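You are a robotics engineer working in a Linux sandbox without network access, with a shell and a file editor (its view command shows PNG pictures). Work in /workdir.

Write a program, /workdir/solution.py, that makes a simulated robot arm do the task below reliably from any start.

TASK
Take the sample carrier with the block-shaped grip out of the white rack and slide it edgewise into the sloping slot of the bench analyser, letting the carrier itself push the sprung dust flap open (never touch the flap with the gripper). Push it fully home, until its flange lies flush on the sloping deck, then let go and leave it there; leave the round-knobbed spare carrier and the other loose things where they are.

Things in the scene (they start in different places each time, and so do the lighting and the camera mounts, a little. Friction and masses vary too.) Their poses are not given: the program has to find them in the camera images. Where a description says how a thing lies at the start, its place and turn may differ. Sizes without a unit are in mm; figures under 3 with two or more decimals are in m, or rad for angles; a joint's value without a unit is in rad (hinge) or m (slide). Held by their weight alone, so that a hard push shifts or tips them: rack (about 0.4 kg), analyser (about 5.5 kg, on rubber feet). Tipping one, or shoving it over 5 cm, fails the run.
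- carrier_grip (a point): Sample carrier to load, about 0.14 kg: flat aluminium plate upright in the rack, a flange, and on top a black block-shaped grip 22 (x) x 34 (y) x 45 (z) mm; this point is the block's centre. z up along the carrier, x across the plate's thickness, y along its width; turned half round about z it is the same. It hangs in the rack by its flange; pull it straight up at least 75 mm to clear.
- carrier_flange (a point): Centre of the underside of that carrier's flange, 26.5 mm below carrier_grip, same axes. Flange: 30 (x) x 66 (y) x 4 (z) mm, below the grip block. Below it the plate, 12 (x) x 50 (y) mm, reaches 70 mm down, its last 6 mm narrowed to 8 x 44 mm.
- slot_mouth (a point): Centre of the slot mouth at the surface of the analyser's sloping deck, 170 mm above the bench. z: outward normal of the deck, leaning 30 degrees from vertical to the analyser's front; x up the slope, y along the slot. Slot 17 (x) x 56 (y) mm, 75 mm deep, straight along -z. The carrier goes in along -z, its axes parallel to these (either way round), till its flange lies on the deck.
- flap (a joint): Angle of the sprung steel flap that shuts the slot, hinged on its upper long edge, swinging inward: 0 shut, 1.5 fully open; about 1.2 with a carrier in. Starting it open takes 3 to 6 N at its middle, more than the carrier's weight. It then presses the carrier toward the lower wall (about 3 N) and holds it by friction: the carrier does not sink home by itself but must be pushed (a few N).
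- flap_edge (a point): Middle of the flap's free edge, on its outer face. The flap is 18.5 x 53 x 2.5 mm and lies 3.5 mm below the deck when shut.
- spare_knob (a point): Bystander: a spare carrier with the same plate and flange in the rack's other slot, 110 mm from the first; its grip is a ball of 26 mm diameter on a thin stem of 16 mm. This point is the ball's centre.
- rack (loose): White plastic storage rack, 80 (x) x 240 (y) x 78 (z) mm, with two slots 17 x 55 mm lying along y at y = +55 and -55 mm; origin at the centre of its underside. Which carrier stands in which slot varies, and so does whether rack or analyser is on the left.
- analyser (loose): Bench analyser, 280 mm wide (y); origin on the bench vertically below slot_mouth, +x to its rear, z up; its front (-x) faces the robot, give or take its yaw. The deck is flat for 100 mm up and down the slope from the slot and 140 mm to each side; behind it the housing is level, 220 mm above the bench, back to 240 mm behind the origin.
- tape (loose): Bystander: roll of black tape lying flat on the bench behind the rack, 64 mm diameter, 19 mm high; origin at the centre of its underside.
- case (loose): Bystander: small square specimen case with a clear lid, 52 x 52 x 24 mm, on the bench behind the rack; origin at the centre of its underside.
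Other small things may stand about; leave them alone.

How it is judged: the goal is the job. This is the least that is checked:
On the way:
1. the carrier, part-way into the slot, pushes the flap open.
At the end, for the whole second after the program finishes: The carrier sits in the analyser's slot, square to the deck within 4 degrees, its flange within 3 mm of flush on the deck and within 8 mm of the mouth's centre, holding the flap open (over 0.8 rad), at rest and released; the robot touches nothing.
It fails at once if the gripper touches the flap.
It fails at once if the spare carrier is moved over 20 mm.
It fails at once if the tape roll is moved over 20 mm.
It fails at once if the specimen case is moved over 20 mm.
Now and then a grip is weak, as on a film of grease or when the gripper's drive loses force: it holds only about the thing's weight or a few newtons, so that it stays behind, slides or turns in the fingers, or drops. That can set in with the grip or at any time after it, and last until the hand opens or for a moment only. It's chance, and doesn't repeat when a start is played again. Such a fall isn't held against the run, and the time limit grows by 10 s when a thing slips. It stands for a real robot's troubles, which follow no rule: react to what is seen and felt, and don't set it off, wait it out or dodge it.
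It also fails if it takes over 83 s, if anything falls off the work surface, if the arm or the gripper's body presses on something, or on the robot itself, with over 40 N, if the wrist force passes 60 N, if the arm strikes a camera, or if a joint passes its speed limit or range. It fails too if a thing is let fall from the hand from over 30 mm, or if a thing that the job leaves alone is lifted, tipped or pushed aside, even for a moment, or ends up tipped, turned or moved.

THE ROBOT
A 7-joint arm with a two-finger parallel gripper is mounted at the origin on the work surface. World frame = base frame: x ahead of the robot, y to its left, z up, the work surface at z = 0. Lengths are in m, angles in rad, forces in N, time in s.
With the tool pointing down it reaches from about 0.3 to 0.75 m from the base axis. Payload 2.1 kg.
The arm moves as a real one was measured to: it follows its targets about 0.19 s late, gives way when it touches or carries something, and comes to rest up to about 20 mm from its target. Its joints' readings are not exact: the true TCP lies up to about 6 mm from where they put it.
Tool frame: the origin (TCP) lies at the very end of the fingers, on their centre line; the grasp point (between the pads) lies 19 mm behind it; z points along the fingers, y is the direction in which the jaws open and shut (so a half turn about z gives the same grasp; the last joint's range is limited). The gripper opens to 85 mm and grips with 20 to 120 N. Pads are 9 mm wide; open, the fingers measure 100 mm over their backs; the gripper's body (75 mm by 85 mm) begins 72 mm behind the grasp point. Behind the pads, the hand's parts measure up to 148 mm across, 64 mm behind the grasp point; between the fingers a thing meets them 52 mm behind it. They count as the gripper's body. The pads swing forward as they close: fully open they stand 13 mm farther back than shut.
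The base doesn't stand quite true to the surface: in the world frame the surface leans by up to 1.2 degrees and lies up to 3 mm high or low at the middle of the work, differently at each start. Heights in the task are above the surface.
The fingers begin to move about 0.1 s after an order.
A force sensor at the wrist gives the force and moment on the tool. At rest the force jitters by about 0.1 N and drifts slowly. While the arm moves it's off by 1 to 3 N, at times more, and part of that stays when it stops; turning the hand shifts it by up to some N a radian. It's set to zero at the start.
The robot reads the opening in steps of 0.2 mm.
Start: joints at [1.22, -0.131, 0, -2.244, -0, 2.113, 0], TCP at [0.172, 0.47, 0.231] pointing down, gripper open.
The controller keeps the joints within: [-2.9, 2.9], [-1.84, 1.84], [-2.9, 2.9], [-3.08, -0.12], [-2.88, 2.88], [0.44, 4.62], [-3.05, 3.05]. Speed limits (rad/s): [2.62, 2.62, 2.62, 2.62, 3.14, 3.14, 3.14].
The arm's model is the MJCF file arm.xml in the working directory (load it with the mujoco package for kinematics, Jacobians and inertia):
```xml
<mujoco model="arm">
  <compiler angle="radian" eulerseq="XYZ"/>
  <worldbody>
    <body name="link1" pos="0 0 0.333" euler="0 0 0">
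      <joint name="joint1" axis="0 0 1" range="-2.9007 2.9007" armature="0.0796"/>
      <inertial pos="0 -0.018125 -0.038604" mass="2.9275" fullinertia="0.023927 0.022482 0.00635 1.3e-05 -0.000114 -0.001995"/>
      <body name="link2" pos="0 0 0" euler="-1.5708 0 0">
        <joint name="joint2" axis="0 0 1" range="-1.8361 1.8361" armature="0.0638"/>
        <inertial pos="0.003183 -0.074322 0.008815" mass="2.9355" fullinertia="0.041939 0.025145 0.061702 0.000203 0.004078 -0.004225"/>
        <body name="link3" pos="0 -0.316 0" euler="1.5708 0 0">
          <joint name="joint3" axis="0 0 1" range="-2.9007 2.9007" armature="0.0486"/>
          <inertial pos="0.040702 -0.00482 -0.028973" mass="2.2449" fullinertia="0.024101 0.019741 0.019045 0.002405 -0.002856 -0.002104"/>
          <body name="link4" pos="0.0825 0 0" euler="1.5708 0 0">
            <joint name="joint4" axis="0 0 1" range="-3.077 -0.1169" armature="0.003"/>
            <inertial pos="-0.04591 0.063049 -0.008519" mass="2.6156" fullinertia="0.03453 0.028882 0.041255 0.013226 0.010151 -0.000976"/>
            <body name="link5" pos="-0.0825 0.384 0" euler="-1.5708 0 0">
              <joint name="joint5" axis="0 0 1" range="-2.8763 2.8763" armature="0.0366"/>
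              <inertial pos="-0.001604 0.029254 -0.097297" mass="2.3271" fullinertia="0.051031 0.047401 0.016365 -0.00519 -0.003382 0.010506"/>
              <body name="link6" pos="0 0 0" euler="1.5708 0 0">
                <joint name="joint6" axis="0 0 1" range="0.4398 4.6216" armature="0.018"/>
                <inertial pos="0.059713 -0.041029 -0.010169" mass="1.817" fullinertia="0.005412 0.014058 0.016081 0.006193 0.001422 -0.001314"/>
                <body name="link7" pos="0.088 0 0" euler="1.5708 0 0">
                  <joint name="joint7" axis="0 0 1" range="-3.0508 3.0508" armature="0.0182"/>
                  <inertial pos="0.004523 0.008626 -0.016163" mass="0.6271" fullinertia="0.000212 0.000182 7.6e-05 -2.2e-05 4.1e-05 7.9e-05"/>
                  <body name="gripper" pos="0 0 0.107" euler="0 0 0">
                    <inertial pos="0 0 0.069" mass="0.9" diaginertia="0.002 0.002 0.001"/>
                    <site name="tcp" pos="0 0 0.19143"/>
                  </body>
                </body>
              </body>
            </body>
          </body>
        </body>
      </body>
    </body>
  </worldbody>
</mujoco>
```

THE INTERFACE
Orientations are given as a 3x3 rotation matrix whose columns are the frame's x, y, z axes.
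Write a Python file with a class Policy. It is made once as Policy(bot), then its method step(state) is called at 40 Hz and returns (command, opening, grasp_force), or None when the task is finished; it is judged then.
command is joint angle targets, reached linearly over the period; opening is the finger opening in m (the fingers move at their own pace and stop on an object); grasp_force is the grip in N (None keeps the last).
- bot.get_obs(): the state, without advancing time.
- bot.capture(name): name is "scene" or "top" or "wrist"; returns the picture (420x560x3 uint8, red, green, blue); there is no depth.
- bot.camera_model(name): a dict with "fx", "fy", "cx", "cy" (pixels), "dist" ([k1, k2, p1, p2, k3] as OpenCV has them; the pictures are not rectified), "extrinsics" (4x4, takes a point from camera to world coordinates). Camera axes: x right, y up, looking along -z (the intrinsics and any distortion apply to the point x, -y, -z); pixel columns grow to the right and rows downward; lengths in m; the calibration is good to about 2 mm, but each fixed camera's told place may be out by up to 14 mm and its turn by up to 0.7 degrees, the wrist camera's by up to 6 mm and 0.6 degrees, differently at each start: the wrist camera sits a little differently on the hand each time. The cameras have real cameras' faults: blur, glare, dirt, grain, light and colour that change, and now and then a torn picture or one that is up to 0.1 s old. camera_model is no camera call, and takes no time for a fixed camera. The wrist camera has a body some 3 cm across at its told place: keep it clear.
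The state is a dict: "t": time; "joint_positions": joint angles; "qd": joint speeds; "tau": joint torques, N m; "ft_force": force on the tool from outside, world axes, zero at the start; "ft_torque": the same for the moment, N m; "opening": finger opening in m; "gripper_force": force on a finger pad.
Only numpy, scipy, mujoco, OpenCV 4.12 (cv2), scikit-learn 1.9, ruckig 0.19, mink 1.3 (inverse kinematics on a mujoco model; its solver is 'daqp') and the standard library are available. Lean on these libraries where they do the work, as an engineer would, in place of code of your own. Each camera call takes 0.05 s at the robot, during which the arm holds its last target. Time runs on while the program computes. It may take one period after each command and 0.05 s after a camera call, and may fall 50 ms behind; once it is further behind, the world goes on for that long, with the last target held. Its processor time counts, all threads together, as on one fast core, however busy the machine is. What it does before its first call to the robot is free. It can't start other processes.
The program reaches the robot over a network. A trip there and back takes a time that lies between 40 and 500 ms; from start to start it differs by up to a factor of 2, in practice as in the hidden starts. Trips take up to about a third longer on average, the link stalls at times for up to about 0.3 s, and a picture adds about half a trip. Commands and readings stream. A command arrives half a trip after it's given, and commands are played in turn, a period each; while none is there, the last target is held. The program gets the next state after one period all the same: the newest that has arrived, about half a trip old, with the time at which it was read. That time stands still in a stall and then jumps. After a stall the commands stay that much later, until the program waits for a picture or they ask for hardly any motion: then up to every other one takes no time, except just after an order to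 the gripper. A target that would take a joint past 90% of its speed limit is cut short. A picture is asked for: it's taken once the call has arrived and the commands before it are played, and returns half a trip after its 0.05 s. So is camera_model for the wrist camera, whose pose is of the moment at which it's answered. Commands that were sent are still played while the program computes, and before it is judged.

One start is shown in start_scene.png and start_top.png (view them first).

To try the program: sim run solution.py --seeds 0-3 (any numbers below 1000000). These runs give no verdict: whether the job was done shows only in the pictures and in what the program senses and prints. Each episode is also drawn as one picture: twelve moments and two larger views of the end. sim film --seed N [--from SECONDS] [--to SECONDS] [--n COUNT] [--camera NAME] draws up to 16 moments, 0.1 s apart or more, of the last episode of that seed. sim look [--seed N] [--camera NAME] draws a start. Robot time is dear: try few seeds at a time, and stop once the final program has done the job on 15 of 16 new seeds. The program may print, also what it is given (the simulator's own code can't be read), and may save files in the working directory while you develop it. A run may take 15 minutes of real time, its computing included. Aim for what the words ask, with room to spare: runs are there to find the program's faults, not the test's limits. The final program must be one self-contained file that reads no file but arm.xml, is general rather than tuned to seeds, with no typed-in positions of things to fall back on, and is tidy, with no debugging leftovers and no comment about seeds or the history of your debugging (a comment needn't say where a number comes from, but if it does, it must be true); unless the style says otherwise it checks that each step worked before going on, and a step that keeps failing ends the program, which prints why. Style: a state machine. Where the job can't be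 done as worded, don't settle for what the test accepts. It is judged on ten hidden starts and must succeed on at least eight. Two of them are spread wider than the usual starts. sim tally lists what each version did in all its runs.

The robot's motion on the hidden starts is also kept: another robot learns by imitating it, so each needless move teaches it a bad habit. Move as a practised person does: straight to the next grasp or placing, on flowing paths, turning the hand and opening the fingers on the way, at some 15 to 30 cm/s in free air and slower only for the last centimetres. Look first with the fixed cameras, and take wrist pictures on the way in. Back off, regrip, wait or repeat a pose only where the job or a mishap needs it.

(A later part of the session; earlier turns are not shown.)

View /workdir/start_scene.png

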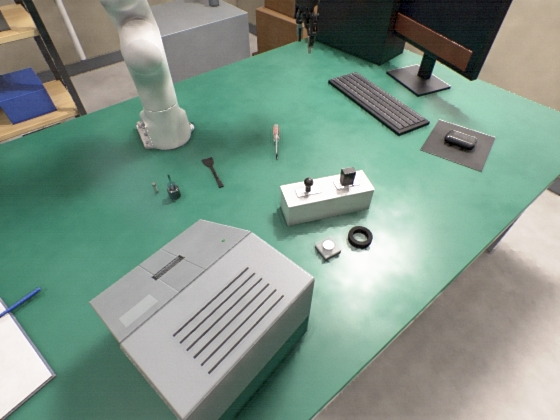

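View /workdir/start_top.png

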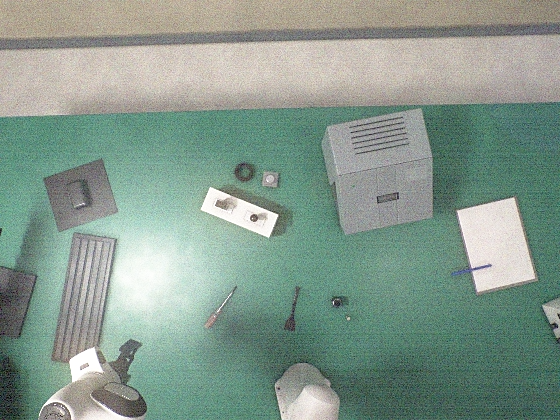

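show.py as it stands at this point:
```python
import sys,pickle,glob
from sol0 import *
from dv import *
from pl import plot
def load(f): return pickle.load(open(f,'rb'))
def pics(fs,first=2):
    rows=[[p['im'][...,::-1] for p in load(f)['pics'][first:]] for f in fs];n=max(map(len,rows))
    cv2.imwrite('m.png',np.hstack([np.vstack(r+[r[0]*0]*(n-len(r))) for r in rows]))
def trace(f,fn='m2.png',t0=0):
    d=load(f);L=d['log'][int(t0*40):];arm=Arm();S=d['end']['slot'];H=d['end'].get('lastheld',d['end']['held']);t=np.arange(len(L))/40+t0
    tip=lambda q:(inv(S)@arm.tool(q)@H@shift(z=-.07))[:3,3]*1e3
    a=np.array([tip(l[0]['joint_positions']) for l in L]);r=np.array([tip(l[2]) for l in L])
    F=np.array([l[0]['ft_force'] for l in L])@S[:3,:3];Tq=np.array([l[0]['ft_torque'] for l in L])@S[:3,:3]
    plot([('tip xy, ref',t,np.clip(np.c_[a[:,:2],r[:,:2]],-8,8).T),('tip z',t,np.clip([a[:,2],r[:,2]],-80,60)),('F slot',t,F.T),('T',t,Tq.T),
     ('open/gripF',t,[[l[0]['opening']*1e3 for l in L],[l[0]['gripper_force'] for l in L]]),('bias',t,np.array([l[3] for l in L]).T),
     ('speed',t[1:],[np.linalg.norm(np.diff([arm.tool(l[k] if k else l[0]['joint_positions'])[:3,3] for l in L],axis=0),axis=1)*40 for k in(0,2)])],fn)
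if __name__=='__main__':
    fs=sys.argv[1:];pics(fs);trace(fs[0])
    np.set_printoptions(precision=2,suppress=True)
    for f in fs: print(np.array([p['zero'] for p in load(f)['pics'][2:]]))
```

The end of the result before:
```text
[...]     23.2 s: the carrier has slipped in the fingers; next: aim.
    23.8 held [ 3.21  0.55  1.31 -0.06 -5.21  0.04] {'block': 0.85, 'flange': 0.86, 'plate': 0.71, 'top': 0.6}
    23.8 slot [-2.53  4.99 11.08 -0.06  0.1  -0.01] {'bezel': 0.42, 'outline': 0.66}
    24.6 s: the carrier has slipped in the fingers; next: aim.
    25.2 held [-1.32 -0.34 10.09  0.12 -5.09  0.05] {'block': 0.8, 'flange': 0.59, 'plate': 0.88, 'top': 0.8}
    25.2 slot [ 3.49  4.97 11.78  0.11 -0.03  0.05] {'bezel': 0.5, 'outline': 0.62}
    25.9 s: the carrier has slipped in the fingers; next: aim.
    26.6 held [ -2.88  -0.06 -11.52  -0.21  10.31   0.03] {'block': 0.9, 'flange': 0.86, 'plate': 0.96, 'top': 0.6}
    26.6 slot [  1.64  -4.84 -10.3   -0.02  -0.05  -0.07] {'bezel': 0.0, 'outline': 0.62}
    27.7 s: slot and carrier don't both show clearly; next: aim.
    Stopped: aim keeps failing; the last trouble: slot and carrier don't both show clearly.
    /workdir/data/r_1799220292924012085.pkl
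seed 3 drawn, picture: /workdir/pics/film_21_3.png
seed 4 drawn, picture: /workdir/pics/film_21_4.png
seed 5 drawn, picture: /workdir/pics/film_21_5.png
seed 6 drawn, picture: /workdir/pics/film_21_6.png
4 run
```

```bash
cd /workdir; cat > t6.py <<'E'
from show import *
out=[]
for f,idx in [('r_1799220292941455754',(3,4,5)),('r_1799220292924012085',(3,4,5))]:
    d=load(f'data/{f}.pkl');arm=Arm();P=d['pics']
    for i in idx:
        p=P[i];n=P[i+1];pic=Picture(p['im'],p['model'],p['pose']);H=n['held'] if n['held'] is not None else n['lastheld']
        out.append(draw(pic,[(HELD_CARRIER,arm.tool(p['st']['joint_positions'])@H),(DECK,n['slot'])],(80,30,560,340),2,.6))
sheet([out[i] for i in(0,3,1,4,2,5)],2)
trace('data/r_1799220292929375225.pkl',t0=3)
E
python t6.py
```

View /workdir/m.png

View /workdir/m2.png

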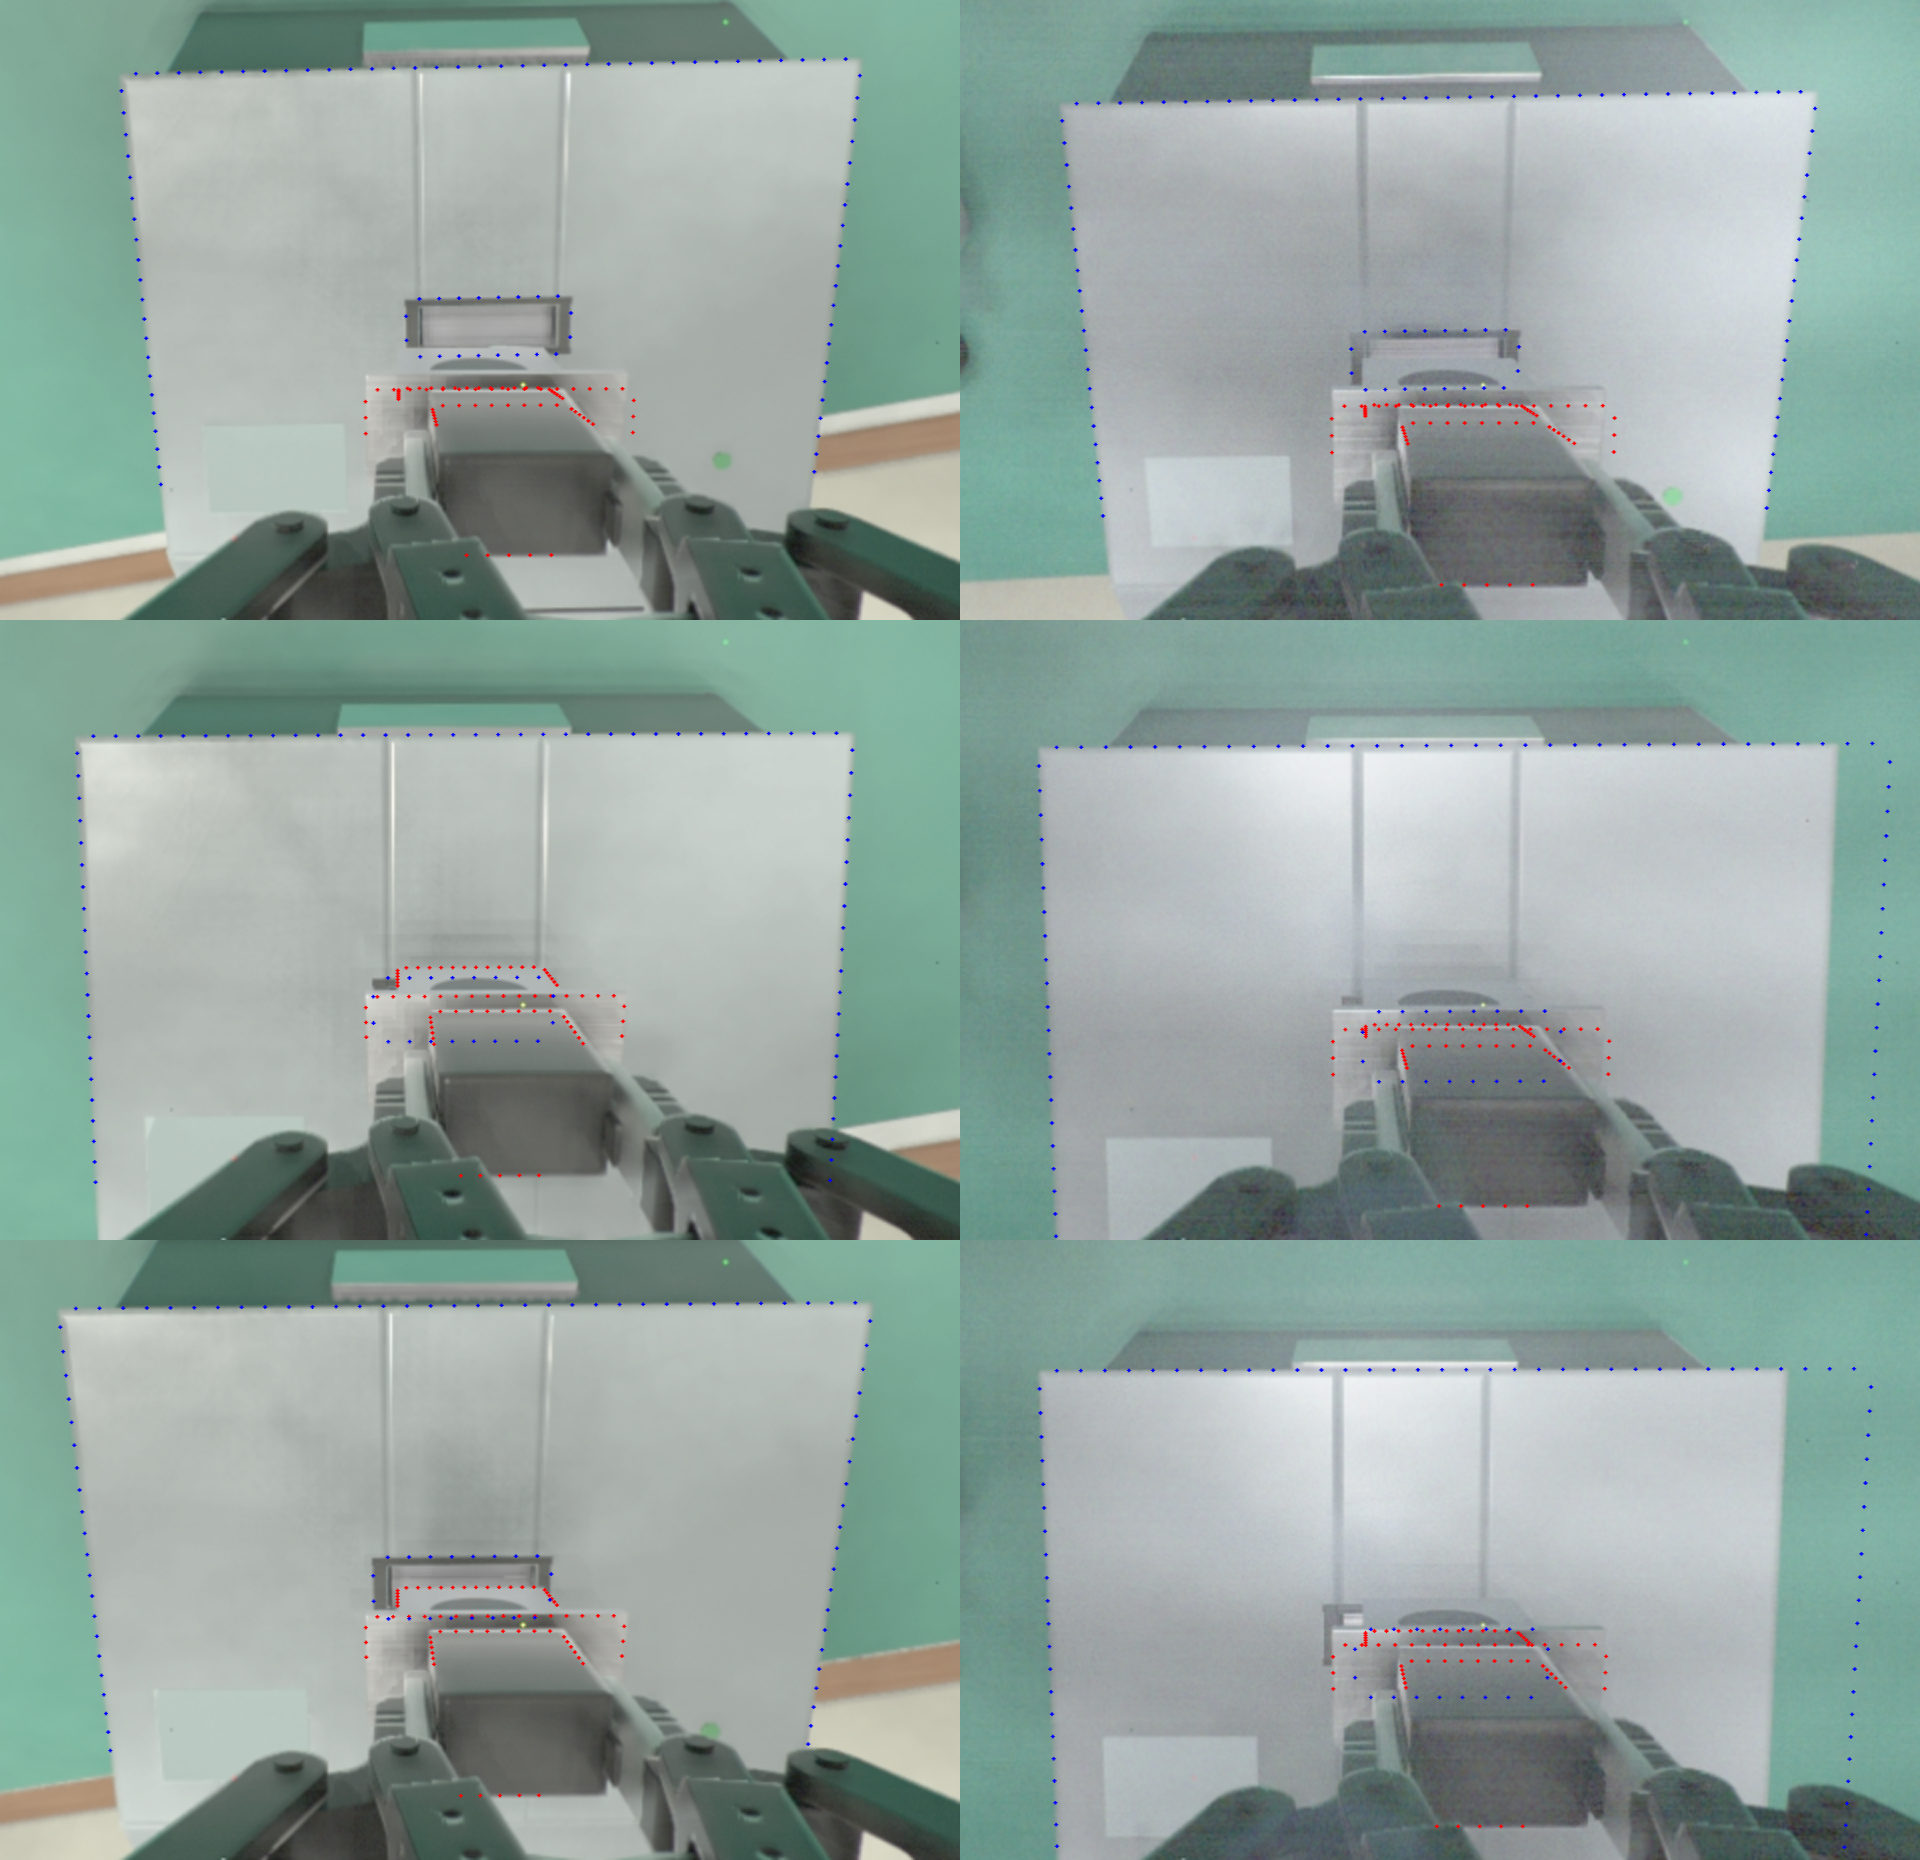

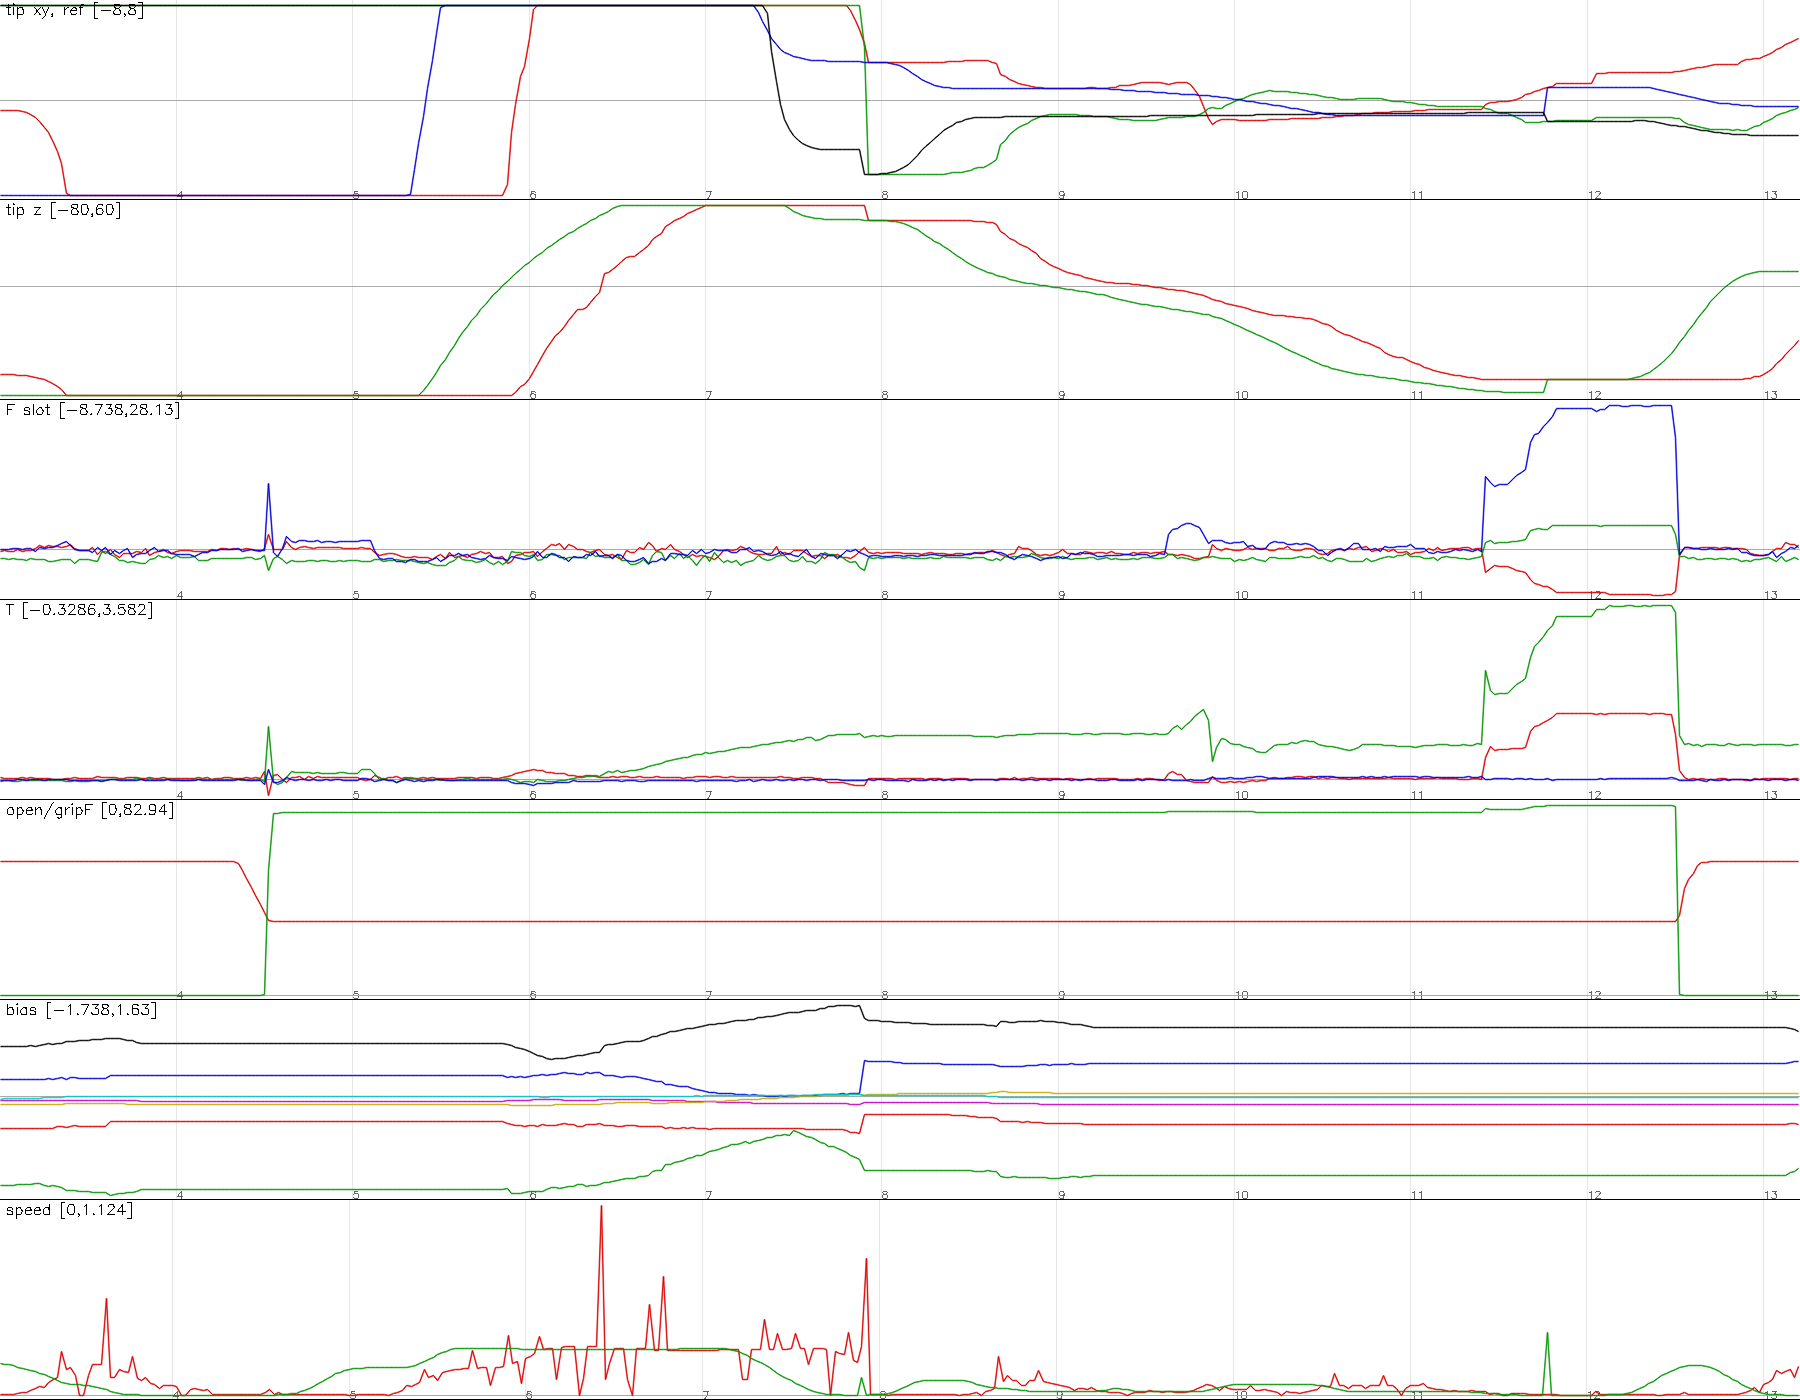

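```bash
cd /workdir; cat > t7.py <<'E'
from show import *
out=[]
for f,i,j in [('r_1799219899630487267',4,None),('r_1799219899550675822',4,None),('r_1799220292929375225',3,4),('r_1799220292941455754',5,6)]:
    d=load(f'data/{f}.pkl');arm=Arm();P=d['pics'];p=P[i];pic=Picture(p['im'],p['model'],p['pose']);T=arm.tool(p['st']['joint_positions'])
    C=T@P[j]['lastheld'] if j else find_in_hand(pic,T@d['end']['held'])[0]
    Z,Y=np.meshgrid(-80+np.arange(700)/10,-35+np.arange(700)/10,indexing='ij')
    v=cv2.remap(pic.image,pic.project(apply(C,np.stack([Z*0-6,Y,Z],-1)*MM)).astype('f4'),None,cv2.INTER_CUBIC)
    v=(255*(v.clip(0,255)/255)**.6).astype('u1')[...,::-1].copy()
    for k in range(0,70,5):
        v[k*10,::4]=0;v[::4,k*10]=0;cv2.putText(v,str(k-80),(0,k*10+12),0,.4,(0,0,255));cv2.putText(v,str(k-35),(k*10,30),0,.4,(0,0,255))
    out.append(v)
sheet(out,2)
E
python t7.py
```

View /workdir/m.png

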